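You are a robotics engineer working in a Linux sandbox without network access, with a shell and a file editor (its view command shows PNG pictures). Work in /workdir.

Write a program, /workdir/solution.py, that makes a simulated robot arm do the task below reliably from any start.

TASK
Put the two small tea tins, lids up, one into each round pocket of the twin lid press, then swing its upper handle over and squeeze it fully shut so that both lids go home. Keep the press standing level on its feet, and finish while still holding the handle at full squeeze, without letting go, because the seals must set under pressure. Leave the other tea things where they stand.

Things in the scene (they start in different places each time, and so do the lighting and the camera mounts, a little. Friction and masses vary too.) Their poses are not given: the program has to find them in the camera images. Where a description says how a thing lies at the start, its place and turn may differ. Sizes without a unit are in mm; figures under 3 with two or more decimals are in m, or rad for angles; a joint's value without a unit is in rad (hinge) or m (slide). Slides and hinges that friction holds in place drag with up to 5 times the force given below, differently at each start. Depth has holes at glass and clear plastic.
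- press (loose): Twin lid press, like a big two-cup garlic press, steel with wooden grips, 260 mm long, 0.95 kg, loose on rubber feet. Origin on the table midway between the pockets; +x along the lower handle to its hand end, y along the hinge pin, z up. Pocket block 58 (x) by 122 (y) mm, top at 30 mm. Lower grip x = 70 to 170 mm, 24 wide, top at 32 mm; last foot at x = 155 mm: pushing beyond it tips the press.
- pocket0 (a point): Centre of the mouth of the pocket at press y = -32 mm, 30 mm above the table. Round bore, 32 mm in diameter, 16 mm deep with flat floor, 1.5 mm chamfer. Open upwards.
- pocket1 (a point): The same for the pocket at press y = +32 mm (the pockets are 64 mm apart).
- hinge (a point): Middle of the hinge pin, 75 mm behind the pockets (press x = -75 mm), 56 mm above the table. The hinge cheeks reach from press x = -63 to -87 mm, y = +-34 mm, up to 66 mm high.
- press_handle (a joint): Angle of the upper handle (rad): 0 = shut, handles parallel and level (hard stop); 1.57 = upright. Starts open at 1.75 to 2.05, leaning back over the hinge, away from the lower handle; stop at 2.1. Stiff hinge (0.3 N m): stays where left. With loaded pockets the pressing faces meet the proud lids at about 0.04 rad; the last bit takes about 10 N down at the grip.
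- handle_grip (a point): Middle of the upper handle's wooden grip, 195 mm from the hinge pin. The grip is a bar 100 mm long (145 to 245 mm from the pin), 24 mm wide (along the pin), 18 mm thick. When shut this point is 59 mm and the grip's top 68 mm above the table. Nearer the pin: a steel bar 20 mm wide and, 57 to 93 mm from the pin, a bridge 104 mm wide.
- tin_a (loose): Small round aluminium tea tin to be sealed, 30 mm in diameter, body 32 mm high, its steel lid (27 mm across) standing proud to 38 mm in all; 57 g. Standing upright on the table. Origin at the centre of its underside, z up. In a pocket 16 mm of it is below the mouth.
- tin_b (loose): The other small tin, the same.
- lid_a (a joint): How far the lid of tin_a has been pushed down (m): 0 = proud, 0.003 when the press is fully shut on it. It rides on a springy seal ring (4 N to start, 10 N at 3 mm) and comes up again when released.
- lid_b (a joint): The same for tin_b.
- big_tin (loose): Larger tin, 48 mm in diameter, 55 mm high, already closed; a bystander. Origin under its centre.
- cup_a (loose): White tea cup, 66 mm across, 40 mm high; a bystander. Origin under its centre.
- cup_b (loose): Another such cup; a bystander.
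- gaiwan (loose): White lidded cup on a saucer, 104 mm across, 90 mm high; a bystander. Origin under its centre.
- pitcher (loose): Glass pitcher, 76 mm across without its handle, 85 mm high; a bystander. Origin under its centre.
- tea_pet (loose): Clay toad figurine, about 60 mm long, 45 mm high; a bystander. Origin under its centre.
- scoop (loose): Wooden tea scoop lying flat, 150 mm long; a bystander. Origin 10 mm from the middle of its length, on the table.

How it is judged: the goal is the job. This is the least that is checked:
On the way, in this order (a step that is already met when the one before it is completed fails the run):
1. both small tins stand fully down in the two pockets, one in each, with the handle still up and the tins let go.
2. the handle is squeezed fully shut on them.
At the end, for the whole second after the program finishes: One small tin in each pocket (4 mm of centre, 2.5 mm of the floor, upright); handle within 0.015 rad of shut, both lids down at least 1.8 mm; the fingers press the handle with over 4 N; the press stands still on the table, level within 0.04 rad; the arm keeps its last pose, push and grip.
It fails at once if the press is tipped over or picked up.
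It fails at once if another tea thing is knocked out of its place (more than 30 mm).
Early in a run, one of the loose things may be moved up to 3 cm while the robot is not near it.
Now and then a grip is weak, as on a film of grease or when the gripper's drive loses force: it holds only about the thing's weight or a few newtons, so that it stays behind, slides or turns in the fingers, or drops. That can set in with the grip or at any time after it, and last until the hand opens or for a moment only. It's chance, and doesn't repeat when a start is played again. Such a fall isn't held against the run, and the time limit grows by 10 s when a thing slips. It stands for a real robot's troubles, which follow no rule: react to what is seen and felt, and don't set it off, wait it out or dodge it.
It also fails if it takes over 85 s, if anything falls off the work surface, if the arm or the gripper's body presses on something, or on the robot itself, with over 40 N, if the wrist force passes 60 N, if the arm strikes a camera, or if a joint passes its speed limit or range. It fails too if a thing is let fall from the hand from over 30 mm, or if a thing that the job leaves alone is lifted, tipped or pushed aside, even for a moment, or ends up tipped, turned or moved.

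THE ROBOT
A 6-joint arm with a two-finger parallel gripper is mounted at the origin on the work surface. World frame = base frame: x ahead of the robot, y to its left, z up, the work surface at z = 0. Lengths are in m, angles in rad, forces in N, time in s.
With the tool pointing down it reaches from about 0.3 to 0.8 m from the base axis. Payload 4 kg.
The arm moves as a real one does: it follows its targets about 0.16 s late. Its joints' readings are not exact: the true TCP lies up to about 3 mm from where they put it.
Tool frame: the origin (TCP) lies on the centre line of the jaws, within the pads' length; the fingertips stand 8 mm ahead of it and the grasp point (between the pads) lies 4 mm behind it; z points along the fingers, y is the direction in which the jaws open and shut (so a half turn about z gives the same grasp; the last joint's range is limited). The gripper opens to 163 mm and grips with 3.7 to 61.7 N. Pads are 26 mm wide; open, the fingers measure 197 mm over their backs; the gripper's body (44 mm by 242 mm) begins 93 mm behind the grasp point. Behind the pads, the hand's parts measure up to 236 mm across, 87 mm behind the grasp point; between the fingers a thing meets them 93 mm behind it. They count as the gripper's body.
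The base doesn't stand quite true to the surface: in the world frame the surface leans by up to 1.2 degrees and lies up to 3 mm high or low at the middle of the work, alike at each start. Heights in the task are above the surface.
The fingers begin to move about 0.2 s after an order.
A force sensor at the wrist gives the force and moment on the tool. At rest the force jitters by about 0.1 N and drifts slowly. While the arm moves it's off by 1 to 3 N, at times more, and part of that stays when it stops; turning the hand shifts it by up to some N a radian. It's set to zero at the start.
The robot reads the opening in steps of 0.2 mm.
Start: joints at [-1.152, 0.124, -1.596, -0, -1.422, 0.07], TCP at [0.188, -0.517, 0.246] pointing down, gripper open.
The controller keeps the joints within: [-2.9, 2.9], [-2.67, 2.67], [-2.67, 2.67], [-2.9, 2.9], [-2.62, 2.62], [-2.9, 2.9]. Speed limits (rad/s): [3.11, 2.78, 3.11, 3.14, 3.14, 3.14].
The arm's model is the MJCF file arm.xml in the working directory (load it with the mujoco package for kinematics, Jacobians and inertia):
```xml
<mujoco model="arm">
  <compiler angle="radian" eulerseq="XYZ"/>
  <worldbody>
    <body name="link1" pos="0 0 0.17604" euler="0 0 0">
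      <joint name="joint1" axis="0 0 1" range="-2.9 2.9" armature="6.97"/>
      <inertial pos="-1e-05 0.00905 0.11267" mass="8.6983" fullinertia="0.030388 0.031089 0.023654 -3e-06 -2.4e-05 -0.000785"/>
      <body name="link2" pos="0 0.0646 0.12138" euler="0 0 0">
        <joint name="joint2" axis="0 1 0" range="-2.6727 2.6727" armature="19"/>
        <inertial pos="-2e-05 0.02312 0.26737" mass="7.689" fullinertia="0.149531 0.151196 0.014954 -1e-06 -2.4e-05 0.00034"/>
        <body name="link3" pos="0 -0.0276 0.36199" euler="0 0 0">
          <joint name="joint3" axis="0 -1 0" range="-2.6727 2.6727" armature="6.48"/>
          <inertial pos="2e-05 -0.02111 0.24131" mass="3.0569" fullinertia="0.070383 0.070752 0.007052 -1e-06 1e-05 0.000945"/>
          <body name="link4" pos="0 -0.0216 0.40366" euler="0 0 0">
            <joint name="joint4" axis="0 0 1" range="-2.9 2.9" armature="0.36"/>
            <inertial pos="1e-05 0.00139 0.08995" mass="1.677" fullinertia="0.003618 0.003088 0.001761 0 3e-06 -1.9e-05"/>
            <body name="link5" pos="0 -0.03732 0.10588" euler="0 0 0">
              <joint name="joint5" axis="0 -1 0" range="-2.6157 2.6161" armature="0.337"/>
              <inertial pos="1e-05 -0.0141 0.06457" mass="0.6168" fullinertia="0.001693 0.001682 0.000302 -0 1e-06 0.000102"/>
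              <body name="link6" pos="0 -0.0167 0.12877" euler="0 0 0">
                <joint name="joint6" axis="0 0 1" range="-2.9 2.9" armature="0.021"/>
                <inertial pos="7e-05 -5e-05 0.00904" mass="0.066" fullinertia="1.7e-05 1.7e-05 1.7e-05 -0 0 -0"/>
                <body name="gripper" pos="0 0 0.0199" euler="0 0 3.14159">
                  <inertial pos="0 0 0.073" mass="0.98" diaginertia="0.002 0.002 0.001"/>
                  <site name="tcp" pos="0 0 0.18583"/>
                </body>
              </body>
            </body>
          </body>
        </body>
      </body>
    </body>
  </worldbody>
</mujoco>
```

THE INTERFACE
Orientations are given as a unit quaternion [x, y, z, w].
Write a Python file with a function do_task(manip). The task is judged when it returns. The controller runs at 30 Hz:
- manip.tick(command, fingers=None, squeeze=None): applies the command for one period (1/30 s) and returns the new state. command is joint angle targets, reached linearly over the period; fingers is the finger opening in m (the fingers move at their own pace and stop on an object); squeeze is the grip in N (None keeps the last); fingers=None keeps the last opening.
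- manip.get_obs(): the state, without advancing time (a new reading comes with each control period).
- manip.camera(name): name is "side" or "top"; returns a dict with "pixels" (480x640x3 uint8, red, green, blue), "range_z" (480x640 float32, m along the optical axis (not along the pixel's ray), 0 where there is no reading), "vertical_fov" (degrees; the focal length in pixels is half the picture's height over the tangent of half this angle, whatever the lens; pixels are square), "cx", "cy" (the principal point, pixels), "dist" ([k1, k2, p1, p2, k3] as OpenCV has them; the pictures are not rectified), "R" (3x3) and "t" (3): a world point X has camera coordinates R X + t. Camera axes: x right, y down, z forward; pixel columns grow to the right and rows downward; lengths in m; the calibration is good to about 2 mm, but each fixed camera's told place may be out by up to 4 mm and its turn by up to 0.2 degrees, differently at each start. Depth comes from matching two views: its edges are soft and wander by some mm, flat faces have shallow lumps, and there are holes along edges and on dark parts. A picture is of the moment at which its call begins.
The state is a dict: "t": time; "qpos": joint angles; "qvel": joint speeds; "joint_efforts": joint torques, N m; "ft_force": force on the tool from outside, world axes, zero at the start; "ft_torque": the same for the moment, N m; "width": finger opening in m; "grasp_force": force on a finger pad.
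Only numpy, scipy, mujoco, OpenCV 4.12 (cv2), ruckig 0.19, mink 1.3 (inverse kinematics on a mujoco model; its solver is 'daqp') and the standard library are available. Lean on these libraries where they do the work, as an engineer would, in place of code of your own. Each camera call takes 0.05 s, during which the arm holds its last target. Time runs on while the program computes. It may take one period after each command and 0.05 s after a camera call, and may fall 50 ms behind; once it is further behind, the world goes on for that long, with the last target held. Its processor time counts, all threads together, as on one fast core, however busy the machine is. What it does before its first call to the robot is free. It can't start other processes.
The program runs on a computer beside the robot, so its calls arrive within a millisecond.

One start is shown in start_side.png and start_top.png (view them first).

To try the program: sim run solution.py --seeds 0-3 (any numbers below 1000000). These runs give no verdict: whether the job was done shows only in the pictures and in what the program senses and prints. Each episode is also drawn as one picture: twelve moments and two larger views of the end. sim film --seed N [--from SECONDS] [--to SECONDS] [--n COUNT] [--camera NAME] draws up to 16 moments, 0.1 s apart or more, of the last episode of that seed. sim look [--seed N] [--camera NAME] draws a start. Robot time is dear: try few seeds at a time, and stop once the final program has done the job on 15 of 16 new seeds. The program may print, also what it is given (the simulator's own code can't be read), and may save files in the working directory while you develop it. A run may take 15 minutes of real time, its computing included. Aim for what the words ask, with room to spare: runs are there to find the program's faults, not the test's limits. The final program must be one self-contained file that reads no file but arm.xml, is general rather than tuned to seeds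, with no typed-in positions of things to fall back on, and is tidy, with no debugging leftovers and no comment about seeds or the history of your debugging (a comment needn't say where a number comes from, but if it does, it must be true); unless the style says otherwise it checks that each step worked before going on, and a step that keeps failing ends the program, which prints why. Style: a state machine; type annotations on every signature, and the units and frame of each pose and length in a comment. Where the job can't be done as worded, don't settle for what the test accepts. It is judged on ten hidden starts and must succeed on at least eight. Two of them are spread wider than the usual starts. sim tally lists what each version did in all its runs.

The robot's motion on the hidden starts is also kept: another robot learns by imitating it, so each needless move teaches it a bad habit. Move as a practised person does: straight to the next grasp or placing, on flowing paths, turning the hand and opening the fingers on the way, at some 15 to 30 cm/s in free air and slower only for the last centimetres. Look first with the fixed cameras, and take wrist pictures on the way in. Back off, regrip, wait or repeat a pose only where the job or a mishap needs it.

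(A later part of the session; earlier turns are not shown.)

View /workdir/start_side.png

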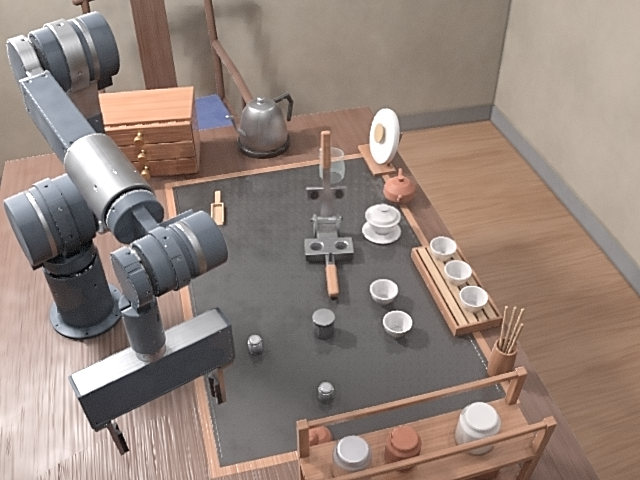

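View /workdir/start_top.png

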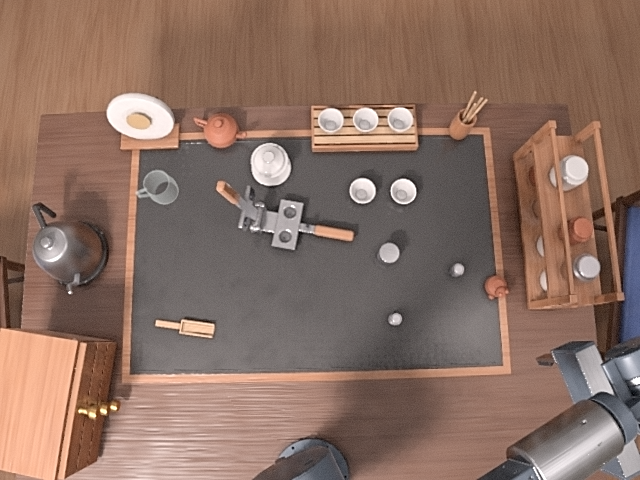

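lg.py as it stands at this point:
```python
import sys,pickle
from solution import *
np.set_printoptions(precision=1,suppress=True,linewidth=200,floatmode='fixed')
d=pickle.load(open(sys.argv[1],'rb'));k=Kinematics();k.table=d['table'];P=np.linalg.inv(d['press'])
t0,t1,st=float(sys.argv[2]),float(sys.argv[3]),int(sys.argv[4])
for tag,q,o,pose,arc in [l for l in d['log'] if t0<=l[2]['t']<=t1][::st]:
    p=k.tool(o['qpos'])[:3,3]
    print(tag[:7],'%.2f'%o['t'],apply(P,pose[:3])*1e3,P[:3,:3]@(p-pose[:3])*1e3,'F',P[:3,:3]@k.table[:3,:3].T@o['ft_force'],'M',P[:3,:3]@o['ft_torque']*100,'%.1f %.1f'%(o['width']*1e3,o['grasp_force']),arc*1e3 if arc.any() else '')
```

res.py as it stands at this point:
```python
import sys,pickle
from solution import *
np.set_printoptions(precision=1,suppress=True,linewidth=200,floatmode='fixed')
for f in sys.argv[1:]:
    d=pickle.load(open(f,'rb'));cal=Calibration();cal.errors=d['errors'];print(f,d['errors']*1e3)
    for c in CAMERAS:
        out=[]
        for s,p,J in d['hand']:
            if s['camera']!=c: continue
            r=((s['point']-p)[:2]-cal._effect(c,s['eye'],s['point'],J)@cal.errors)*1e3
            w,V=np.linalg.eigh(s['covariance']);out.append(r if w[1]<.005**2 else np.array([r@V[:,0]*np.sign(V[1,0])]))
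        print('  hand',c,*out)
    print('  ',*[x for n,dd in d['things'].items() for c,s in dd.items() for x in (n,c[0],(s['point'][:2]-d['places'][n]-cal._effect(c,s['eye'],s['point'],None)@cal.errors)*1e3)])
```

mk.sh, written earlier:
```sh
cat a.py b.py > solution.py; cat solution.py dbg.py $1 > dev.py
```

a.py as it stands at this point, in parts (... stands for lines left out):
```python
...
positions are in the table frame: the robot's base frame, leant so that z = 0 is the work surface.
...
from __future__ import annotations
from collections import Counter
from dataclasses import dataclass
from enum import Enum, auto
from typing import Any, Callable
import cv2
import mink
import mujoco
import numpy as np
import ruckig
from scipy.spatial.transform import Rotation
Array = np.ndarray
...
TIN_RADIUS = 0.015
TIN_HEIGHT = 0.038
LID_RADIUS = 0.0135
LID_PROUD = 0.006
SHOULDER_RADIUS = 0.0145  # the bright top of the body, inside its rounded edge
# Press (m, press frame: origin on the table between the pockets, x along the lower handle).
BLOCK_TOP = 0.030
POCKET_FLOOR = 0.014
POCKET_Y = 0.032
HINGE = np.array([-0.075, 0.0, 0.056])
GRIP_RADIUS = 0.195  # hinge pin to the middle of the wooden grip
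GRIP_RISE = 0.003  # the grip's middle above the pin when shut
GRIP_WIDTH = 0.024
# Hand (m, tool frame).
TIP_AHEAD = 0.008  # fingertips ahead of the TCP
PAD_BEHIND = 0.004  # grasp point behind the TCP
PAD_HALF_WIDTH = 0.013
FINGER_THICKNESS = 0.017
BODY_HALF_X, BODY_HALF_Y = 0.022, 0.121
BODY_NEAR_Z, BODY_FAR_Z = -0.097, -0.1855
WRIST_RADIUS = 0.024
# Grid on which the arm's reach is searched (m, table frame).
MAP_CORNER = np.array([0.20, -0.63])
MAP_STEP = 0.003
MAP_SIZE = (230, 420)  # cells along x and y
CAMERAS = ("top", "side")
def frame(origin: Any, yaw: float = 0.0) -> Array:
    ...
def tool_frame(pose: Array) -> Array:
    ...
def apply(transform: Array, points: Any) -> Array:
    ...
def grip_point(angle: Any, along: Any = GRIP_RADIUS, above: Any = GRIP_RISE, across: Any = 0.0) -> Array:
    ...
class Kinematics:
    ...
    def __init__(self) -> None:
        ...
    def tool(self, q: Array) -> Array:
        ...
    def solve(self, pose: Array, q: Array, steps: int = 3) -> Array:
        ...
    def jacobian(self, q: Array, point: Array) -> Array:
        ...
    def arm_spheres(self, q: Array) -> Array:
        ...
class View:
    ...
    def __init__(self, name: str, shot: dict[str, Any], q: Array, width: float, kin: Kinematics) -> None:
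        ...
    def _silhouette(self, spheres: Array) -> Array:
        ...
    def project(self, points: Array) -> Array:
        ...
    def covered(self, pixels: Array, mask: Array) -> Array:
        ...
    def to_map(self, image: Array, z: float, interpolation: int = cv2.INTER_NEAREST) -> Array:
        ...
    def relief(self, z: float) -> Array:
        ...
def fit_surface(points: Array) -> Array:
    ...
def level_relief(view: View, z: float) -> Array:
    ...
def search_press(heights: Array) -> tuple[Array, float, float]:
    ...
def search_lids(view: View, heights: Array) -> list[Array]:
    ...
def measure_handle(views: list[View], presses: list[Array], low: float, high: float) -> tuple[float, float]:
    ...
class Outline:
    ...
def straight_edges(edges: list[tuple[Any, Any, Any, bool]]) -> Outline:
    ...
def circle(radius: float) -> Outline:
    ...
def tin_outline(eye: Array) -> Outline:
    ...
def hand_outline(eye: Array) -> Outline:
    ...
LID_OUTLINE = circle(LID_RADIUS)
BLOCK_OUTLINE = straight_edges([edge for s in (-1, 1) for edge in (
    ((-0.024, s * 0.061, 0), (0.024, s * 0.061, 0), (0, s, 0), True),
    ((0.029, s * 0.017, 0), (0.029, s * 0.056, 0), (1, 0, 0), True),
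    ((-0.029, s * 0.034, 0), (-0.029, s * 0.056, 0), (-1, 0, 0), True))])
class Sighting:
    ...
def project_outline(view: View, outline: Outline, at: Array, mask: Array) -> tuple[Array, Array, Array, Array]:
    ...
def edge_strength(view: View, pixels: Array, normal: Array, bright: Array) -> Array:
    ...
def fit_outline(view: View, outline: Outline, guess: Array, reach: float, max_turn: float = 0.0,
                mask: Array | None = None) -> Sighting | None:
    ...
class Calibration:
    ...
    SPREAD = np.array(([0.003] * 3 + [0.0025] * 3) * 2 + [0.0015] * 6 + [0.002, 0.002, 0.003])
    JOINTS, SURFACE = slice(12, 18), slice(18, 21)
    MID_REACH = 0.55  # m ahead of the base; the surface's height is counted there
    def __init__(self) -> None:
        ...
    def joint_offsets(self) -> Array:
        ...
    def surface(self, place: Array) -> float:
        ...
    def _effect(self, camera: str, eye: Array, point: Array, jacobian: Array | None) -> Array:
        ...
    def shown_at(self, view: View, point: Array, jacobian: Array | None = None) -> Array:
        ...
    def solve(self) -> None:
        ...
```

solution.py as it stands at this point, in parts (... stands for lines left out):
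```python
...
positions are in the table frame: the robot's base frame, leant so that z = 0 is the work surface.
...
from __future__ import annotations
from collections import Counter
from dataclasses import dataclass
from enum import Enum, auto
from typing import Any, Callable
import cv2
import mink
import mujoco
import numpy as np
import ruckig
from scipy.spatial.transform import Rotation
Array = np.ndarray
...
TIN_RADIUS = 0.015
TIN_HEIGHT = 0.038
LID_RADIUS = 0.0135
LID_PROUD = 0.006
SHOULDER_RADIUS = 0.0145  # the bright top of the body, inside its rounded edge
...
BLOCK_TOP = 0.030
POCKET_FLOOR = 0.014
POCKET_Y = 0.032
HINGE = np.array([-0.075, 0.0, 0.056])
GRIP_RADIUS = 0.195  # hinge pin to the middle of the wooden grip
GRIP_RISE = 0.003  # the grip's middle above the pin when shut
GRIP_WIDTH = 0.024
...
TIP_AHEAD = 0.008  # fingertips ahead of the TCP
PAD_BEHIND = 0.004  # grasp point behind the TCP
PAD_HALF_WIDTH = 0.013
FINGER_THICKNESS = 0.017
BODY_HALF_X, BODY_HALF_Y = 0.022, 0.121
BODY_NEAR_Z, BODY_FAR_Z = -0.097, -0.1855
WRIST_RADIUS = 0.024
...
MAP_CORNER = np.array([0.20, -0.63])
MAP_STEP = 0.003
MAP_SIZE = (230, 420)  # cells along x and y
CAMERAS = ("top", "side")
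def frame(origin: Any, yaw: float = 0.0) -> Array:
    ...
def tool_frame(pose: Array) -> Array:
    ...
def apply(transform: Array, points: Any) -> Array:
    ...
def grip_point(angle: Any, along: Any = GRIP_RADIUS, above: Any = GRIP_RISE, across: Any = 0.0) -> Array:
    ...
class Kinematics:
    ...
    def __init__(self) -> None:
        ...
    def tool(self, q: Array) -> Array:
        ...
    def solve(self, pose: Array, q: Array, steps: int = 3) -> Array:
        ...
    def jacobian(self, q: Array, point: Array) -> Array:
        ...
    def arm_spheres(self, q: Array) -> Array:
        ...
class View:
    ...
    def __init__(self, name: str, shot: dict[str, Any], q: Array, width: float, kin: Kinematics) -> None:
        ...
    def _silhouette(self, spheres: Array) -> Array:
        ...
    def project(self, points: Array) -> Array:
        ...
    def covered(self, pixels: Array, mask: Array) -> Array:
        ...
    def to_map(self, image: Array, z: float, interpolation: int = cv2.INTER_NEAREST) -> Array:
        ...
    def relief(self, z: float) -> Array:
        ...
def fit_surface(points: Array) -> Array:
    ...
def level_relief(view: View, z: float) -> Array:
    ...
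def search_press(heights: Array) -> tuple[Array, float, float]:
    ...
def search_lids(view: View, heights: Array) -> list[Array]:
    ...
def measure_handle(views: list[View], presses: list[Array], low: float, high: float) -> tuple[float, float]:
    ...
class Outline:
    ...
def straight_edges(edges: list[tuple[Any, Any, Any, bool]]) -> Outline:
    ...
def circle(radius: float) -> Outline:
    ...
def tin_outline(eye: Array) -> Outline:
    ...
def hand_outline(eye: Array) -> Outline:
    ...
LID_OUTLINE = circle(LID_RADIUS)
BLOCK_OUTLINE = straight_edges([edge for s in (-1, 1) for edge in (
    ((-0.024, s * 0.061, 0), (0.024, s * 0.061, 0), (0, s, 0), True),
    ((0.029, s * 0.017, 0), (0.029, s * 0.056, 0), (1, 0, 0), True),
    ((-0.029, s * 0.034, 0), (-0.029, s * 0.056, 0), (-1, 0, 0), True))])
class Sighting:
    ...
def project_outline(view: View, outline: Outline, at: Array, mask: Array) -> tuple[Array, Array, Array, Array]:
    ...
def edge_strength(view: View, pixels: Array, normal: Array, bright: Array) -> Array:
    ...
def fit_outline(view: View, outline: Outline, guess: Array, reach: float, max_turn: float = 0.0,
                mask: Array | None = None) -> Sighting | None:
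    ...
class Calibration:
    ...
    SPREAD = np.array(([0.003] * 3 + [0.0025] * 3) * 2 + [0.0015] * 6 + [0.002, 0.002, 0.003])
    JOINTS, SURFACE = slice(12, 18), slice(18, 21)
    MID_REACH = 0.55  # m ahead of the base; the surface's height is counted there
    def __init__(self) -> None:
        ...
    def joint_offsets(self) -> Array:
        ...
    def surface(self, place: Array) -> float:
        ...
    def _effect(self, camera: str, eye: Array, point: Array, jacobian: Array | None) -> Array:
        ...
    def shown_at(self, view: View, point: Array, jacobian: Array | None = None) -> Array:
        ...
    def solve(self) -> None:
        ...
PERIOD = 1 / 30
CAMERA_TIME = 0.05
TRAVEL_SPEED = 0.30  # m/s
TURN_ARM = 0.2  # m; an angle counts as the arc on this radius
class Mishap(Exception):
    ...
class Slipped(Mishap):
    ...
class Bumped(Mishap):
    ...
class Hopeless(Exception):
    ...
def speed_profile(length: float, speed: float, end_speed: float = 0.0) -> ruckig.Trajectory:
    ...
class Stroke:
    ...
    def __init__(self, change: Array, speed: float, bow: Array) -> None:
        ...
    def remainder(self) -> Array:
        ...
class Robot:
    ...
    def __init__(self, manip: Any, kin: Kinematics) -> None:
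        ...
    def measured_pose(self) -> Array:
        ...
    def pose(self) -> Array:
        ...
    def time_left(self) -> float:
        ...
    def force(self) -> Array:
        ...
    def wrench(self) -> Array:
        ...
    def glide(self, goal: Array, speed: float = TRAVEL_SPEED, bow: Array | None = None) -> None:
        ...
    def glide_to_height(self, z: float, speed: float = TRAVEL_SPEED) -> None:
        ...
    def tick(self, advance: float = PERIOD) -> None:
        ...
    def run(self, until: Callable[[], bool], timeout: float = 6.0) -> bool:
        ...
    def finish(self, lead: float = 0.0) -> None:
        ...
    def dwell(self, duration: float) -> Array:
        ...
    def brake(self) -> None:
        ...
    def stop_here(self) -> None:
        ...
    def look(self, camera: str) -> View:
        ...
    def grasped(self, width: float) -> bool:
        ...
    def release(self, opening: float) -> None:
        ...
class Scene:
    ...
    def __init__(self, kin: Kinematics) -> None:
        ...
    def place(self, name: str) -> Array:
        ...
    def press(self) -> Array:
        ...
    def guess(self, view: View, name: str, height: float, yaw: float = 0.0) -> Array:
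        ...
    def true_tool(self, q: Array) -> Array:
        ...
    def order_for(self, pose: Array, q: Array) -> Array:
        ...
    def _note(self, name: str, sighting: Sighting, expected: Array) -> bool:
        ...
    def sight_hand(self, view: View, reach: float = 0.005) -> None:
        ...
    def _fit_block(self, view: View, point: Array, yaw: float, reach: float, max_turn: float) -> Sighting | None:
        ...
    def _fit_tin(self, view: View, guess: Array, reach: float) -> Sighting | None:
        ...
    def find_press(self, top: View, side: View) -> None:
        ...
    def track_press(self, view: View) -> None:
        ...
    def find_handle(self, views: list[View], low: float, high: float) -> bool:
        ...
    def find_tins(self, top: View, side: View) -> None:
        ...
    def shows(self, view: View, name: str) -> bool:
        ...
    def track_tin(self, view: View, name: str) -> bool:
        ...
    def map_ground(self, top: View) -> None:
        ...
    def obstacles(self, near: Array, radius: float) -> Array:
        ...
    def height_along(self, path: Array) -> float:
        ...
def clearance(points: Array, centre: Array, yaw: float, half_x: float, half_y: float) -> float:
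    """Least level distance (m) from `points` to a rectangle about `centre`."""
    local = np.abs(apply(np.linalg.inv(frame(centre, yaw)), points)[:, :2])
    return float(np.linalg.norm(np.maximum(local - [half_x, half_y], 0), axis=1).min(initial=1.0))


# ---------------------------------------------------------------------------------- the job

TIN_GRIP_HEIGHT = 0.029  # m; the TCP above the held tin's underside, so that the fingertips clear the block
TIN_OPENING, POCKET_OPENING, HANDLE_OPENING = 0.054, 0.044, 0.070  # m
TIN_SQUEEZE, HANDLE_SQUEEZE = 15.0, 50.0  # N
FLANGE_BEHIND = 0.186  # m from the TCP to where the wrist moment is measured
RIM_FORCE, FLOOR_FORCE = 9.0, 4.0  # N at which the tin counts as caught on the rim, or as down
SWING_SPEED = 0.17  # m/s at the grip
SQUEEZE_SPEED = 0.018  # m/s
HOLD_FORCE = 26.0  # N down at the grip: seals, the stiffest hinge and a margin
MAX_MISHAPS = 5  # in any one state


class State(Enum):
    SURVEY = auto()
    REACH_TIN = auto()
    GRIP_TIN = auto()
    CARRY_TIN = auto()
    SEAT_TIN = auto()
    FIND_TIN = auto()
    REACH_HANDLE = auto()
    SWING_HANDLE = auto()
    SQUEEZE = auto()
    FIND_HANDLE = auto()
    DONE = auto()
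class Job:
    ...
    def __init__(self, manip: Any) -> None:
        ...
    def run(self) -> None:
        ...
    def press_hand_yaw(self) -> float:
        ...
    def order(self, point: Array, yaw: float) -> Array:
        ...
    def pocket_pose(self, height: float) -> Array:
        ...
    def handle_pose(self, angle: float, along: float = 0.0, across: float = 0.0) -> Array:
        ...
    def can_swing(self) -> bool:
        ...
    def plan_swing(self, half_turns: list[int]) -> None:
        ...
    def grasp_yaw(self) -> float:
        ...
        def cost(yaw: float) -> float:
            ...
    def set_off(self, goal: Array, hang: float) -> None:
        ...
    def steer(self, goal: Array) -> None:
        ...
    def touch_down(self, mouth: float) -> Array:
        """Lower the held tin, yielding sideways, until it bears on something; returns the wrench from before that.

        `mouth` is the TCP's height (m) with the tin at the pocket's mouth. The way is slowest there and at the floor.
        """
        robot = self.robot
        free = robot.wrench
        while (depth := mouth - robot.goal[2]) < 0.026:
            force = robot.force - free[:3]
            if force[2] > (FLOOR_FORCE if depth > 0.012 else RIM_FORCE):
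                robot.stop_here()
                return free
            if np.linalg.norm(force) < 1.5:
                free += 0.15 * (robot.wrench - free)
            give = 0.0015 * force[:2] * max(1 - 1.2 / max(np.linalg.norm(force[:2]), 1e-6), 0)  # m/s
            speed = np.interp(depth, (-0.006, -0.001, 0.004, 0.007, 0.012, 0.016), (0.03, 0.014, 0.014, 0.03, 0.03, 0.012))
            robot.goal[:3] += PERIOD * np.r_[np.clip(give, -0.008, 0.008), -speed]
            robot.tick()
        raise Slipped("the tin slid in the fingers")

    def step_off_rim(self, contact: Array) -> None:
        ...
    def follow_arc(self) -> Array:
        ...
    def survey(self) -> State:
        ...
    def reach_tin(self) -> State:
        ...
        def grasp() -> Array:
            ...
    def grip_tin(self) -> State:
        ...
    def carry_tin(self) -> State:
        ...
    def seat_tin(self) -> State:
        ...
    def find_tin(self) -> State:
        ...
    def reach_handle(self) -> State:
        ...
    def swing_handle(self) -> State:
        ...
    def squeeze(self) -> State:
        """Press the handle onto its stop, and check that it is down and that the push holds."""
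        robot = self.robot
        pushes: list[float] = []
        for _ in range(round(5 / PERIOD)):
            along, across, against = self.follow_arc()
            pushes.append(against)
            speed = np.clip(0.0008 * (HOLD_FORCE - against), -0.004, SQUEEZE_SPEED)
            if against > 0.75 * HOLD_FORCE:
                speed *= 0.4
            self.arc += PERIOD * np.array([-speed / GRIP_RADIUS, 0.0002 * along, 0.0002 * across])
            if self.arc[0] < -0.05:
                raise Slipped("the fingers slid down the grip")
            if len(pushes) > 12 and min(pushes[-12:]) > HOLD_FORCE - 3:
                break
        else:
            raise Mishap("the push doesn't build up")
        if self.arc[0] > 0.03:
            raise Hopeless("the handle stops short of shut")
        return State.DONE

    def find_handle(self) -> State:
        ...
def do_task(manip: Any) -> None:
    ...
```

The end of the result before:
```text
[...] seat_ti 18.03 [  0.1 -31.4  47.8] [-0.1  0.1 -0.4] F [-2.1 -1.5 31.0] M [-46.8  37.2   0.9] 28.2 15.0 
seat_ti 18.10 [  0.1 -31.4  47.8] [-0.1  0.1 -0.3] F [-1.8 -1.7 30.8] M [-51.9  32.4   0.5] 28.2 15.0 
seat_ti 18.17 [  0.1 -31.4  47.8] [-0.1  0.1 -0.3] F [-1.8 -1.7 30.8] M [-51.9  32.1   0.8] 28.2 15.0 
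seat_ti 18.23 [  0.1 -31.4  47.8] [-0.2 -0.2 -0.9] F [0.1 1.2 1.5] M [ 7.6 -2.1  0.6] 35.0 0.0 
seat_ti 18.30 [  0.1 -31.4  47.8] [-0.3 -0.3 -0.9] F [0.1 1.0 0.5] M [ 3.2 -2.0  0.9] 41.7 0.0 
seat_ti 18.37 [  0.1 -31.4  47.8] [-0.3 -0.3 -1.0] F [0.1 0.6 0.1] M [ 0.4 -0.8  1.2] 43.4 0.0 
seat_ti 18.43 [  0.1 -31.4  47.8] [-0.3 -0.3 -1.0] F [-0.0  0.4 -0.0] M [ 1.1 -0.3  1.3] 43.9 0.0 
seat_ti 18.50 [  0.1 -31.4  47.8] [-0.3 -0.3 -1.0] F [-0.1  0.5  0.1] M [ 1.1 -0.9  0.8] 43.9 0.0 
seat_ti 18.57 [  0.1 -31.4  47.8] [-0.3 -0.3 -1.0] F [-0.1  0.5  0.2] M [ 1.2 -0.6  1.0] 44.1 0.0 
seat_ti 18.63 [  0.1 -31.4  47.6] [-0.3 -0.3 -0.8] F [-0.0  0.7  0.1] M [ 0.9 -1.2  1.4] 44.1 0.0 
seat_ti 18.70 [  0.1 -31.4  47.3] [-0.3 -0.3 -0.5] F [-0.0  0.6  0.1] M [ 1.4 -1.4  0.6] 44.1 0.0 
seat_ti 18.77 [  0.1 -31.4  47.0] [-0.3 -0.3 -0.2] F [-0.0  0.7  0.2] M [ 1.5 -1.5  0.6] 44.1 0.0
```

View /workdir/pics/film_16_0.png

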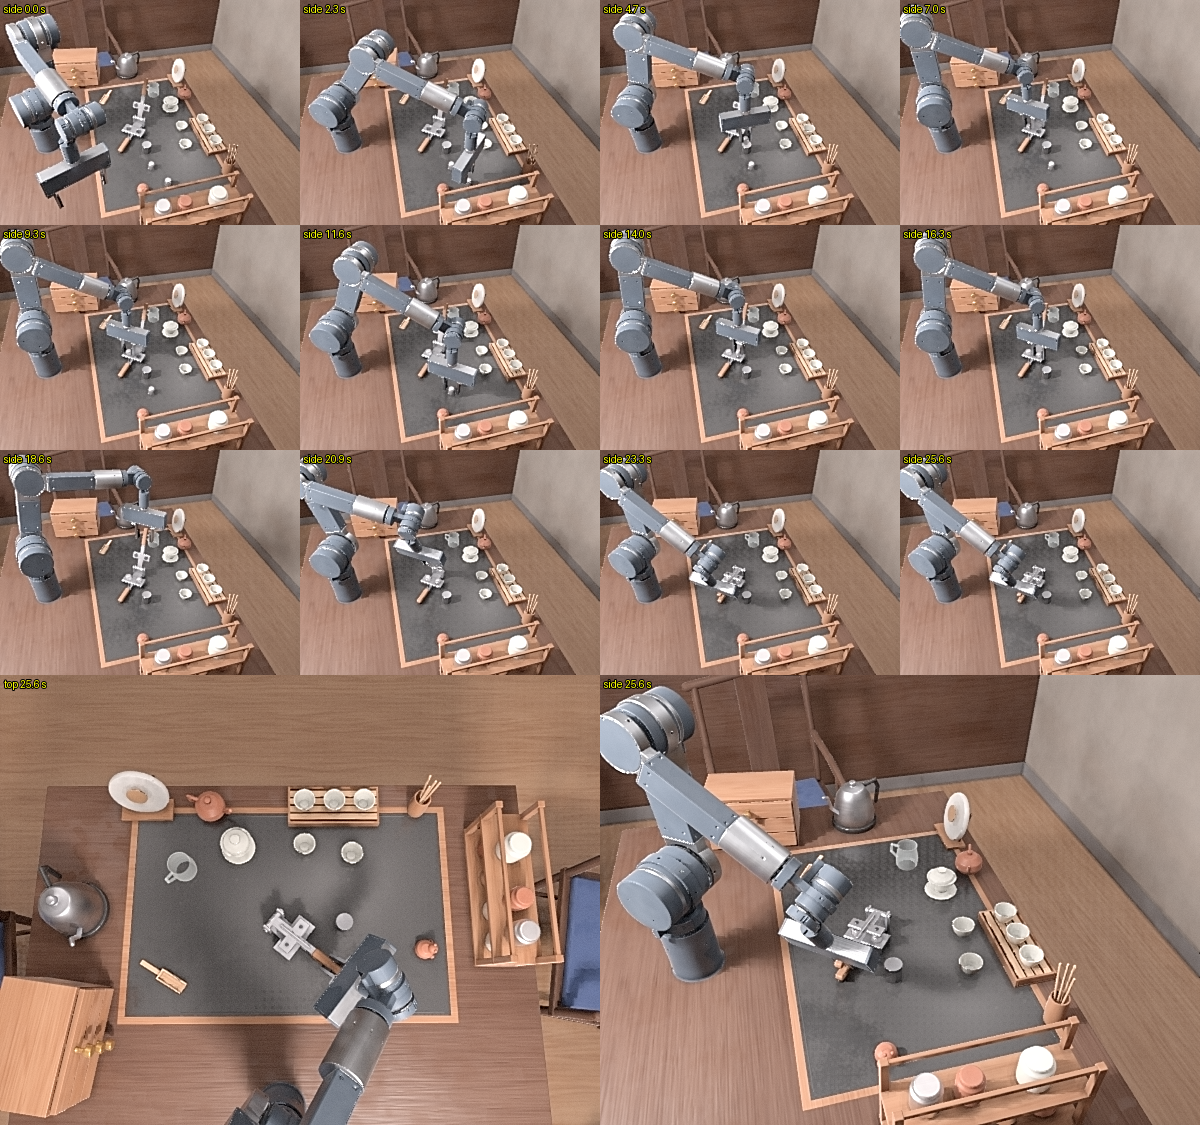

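```bash
cd /workdir; python lg.py data/r36572.pkl 2.7 8.6 8 | cut -c1-150; python lg.py data/r36572.pkl 13.6 17 8; python res.py data/r36572.pkl data/r91471.pkl; python - <<'E'
import pickle
for n in(36572,91471):
    print(pickle.load(open(f'data/r{n}.pkl','rb'))['table'][2])
E
```

```text
grip_ti 2.72 [ 364.1 -476.9   29.9] [-1.0  0.4 -0.3] F [ 0.1 -0.0 -0.0] M [ 1.6 -0.7  0.3] 54.0 0.0 
carry_t 3.08 [ 364.1 -476.9   29.9] [-0.4  0.7 -0.4] F [-0.1 -0.1  0.3] M [-1.9 -0.5 -0.1] 28.5 15.0 
carry_t 3.35 [ 364.1 -476.9   50.9] [ -1.0  -0.0 -19.2] F [ 0.2 -0.6 -1.4] M [ 1.6 -3.5  0.1] 28.5 15.0 
carry_t 3.62 [ 358.0 -468.4  107.5] [  5.2  -9.0 -32.7] F [ 0.8 -0.3 -1.6] M [-1.0 -4.3  0.3] 28.5 15.0 
carry_t 3.88 [ 321.6 -417.6  128.2] [ 27.7 -33.8  -3.6] F [ 0.6 -1.0  0.0] M [-3.7 -6.7 -0.0] 28.4 15.0 
carry_t 4.15 [ 275.0 -352.5  128.2] [ 28.0 -38.0   2.7] F [ 0.5 -0.2  0.0] M [-0.0  1.4 -0.1] 28.4 15.0 
carry_t 4.42 [ 228.5 -287.5  128.2] [ 28.1 -37.9   2.8] F [ 0.6  0.1 -0.1] M [ 1.4 -1.2  0.7] 28.4 15.0 
carry_t 4.68 [ 181.9 -222.4  128.2] [ 28.1 -37.9   2.9] F [ 1.4  0.0 -0.9] M [ 2.3 -1.8  0.2] 28.4 15.0 
carry_t 4.95 [ 135.3 -157.4  128.2] [ 27.6 -38.5   2.7] F [ 0.1 -1.0 -0.9] M [ 1.7 -2.0  1.1] 28.4 15.0 
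carry_t 5.22 [ 88.7 -92.4 128.2] [ 27.8 -38.4   2.7] F [-0.4  0.7 -0.9] M [ 0.6 -0.4  0.6] 28.4 15.0 
carry_t 5.48 [ 42.1 -27.3 128.2] [ 28.0 -38.3   2.9] F [-0.1  0.5 -0.3] M [ 0.9 -0.7  0.1] 28.4 15.0 
carry_t 5.75 [  5.4  23.9 128.2] [ 19.7 -26.5   2.9] F [-1.5  2.2 -1.0] M [5.3 2.5 0.8] 28.4 15.0 
carry_t 6.02 [ -0.9  32.7 121.9] [ 2.4 -2.8  7.2] F [-0.7  1.2 -0.3] M [5.3 2.7 1.2] 28.4 15.0 
carry_t 6.28 [-0.9 32.7 95.7] [ 1.3  1.0 18.4] F [ 0.1  0.8 -0.0] M [ 2.1 -1.4  0.4] 28.4 15.0 
carry_t 6.65 [-0.9 32.1 66.2] [0.1 0.2 8.6] F [ 0.2  0.4 -0.5] M [ 2.5 -0.9  1.5] 28.4 15.0 
seat_ti 6.92 [-0.9 32.1 59.8] [0.1 0.0 3.4] F [-0.4  0.5 -0.6] M [ 1.1 -0.9  1.2] 28.4 15.0 
seat_ti 7.18 [-0.9 32.1 56.1] [0.2 0.4 2.7] F [-0.8  1.5 -0.3] M [27.2  8.8  0.9] 28.4 15.0 
seat_ti 7.45 [-0.9 32.1 51.0] [-0.0  0.4  3.6] F [-0.4  2.3  0.3] M [40.1  5.3  0.8] 28.4 15.0 
seat_ti 7.72 [-0.9 32.1 43.8] [-0.1  0.4  3.8] F [-0.1  3.6  0.5] M [66.5  2.0  0.3] 28.4 15.0 
seat_ti 7.98 [-0.9 32.5 45.1] [ 0.1  0.1 -0.2] F [ 2.6  1.0 21.4] M [  4.3 -56.5   1.3] 28.4 15.0 
seat_ti 8.25 [-0.9 32.5 45.1] [-0.2 -0.4 -1.0] F [-0.1  0.6  0.2] M [ 1.4 -1.5  1.4] 43.7 0.0 
seat_ti 8.52 [-0.9 32.5 44.8] [-0.3 -0.7 -0.7] F [-0.2  0.6  0.2] M [ 2.2 -1.2  0.5] 44.1 0.0 
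reach_t 13.60 [ 327.1 -347.6   30.5] [-0.9 -0.4  1.8] F [ 0.1  0.3 -0.6] M [ 1.2 -0.5  1.7] 54.0 0.0 
grip_ti 13.97 [ 327.1 -347.6   30.5] [0.1 0.1 0.1] F [ 0.0  1.4 -0.2] M [ 8.5 -2.9  0.9] 29.5 0.0 
carry_t 14.23 [ 327.1 -347.6   37.2] [ 0.1  0.0 -6.6] F [-0.1  0.7  0.2] M [ 1.1 -0.7  1.0] 28.5 15.0 
carry_t 14.50 [ 326.5 -347.0   83.1] [ -2.3  -2.3 -31.8] F [-1.4  0.9 -2.8] M [1.2 1.5 0.9] 28.5 15.0 
carry_t 14.77 [ 301.5 -322.8  109.5] [ 21.3 -19.5  -8.1] F [ 0.4 -0.0 -0.9] M [-8.7 -2.4  1.0] 28.5 15.0 
carry_t 15.03 [ 245.8 -269.1  109.8] [ 33.5 -32.0   1.3] F [ 1.1 -0.3 -0.6] M [-1.0  0.2  1.2] 28.5 15.0 
carry_t 15.30 [ 188.3 -213.5  109.8] [ 34.2 -33.0   2.0] F [-0.6  0.7 -1.3] M [ 0.3 -2.1  0.4] 28.5 15.0 
carry_t 15.57 [ 130.7 -157.9  109.8] [ 34.3 -32.9   1.9] F [-0.4  0.3 -0.8] M [ 1.7 -0.5  1.2] 28.5 15.0 
carry_t 15.83 [  73.2 -102.4  109.8] [ 33.6 -34.1   1.7] F [ 0.5  0.2 -1.1] M [ 0.0 -0.0  0.4] 28.5 15.0 
carry_t 16.10 [ 19.4 -50.4 109.8] [ 30.8 -30.0   1.9] F [-0.3 -0.7 -1.4] M [2.6 1.1 0.7] 28.5 15.0 
carry_t 16.37 [  0.2 -31.9 107.8] [ 7.8 -7.9  3.1] F [-0.9  1.0 -0.7] M [7.2 5.6 0.6] 28.2 15.0 
carry_t 16.68 [  0.1 -31.7  76.5] [ 1.9  1.4 20.0] F [0.3 1.1 0.2] M [ 4.4 -2.8  1.0] 28.2 15.0 
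seat_ti 17.00 [  0.2 -31.7  63.3] [ 0.1 -0.8  4.4] F [-0.1  0.5 -0.5] M [ 1.4 -0.9  0.9] 28.2 15.0 
data/r36572.pkl [-1.3  4.0  0.7  3.3  0.3  1.1  0.0 -2.0 -1.2 -0.8 -1.0 -0.6  0.3  1.0 -0.5  0.0  0.2  0.0 -0.1 -1.3  2.7]
  hand top [0.1] [0.0] [0.1] [-0.5] [0.4] [0.1]
  hand side [-0.2 -0.3] [0.2 0.1] [0.0 0.0] [0.2 0.0] [0.3 0.0] [-0.1  0.2] [-0.2 -0.1]
   press t [-0.1  0.1] press s [ 0.1 -0.2] tin1 t [ 0.2 -0.4] tin1 s [-0.1  0.4] tin2 t [ 0.5 -0.3] tin2 s [-0.2  0.3]
data/r91471.pkl [ 1.5  1.0 -0.6  0.9 -2.5 -1.7  0.8 -2.0 -1.0  1.2  1.9  0.2 -0.4  1.4  0.3  0.1  0.3  0.0  0.2 -1.1  1.5]
  hand top [0.1] [0.2] [0.1] [-0.0] [-0.2]
  hand side [ 0.1 -0.1] [-0.0 -0.1] [-1.0 -0.8] [-0.0  0.4] [ 0.3 -0.2] [ 0.2 -0.4] [0.0 0.2]
   press t [0.3 0.2] press s [-0.4 -0.3] tin1 t [ 0.1 -0.5] tin1 s [0.1 0.8] tin2 t [ 0.1 -0.3] tin2 s [0.0 0.3]
[-0.01694244 -0.00154013  0.99985528  0.00931879]
[-0.01700179 -0.00190534  0.99985364  0.00935144]
```

```bash
cd /workdir; python - <<'E'
s=open('a.py').read()
s=s.replace("GRIP_RADIUS = 0.195  # hinge pin to the middle of the wooden grip","GRIP_RADIUS = 0.227  # hinge pin to where the grip is held: inside the last foot, and so near the grip's end\n#                      that the pads touch only a small patch, about which it pivots cleanly")
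s=s.replace("PAD_BEHIND = 0.004  # grasp point behind the TCP","PAD_BEHIND = 0.007  # the middle of the pads' patch on the grip, behind the TCP")
open('a.py','w').write(s)
s=open('b.py').read()
s=s.replace("(-0.006, -0.001, 0.004, 0.007, 0.012, 0.016), (0.03, 0.014, 0.014, 0.03, 0.03, 0.012))","(-0.006, -0.001, 0.004, 0.007, 0.011, 0.015), (0.03, 0.015, 0.015, 0.025, 0.025, 0.012))")
s=s.replace("TIN_GRIP_HEIGHT = 0.029","TIN_GRIP_HEIGHT = 0.028").replace("SWING_SPEED = 0.17","SWING_SPEED = 0.18")
s=s.replace("if self.arc[0] < -0.05:","if self.arc[0] < -0.06:")
open('b.py','w').write(s)
E
sh mk.sh; sim run dev.py --seeds 0,3
```

```text
seed 0: ran (22.94 s, 0.19 s of it while the program computed)
  peaks (forces smoothed over 0.04 s; joint_speed as a share of its limit): {'wrist_N': 44.92, 'joint_speed': 0.49}
  printed:
      touch depth 16.4 lat [0.1 0. ] Flat 2.8
      touch depth 16.2 lat [0.1 0. ] Flat 1.6
    20.5 s, SQUEEZE: the hand met something
    Stopped lost handle
    survey@0.1 reach_tin@0.1 grip_tin@2.7 carry_tin@3.1 seat_tin@5.9 reach_tin@7.6 grip_tin@9.7 carry_tin@10.1 seat_tin@12.2 reach_handle@13.9 swing_handle@16.1 squeeze@18.9 find_handle@20.5 end 20.5
      swing F max 29.9 med 11.8 arc [-44.6   8.4  -0.6] pitch 0.5 th 1.99 F [-10.   -6.7  44.2] press [476.4 -35.7] -2.24
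      1s later [-9.6 -4.6 43.7] 0.023595 49.87608100211048
    data/r91471.pkl
seed 3: ran (24.46 s, 0.24 s of it while the program computed)
  peaks (forces smoothed over 0.04 s; joint_speed as a share of its limit): {'wrist_N': 36.01, 'joint_speed': 0.31}
  printed:
      touch depth 14.6 lat [-0.1 -0.1] Flat 1.4
      touch depth 14.7 lat [-0. -0.] Flat 2.7
    DONE
    survey@0.1 reach_tin@0.1 grip_tin@2.4 carry_tin@2.8 seat_tin@5.9 reach_tin@7.4 grip_tin@10.3 carry_tin@10.7 seat_tin@13.8 reach_handle@15.3 swing_handle@17.4 squeeze@19.9 end 22.0
      swing F max 18.8 med 8.9 arc [-43.7   4.5  -2.5] pitch 0.5 th 1.78 F [-3.5 -5.3 33.8] press [437.9 154.6] -1.48
      1s later [-3.2 -4.2 33.4] 0.023595 49.93967413902283
    data/r21364.pkl
seed 0 drawn, picture: /workdir/pics/film_18_0.png
seed 3 drawn, picture: /workdir/pics/film_18_3.png
2 run
```

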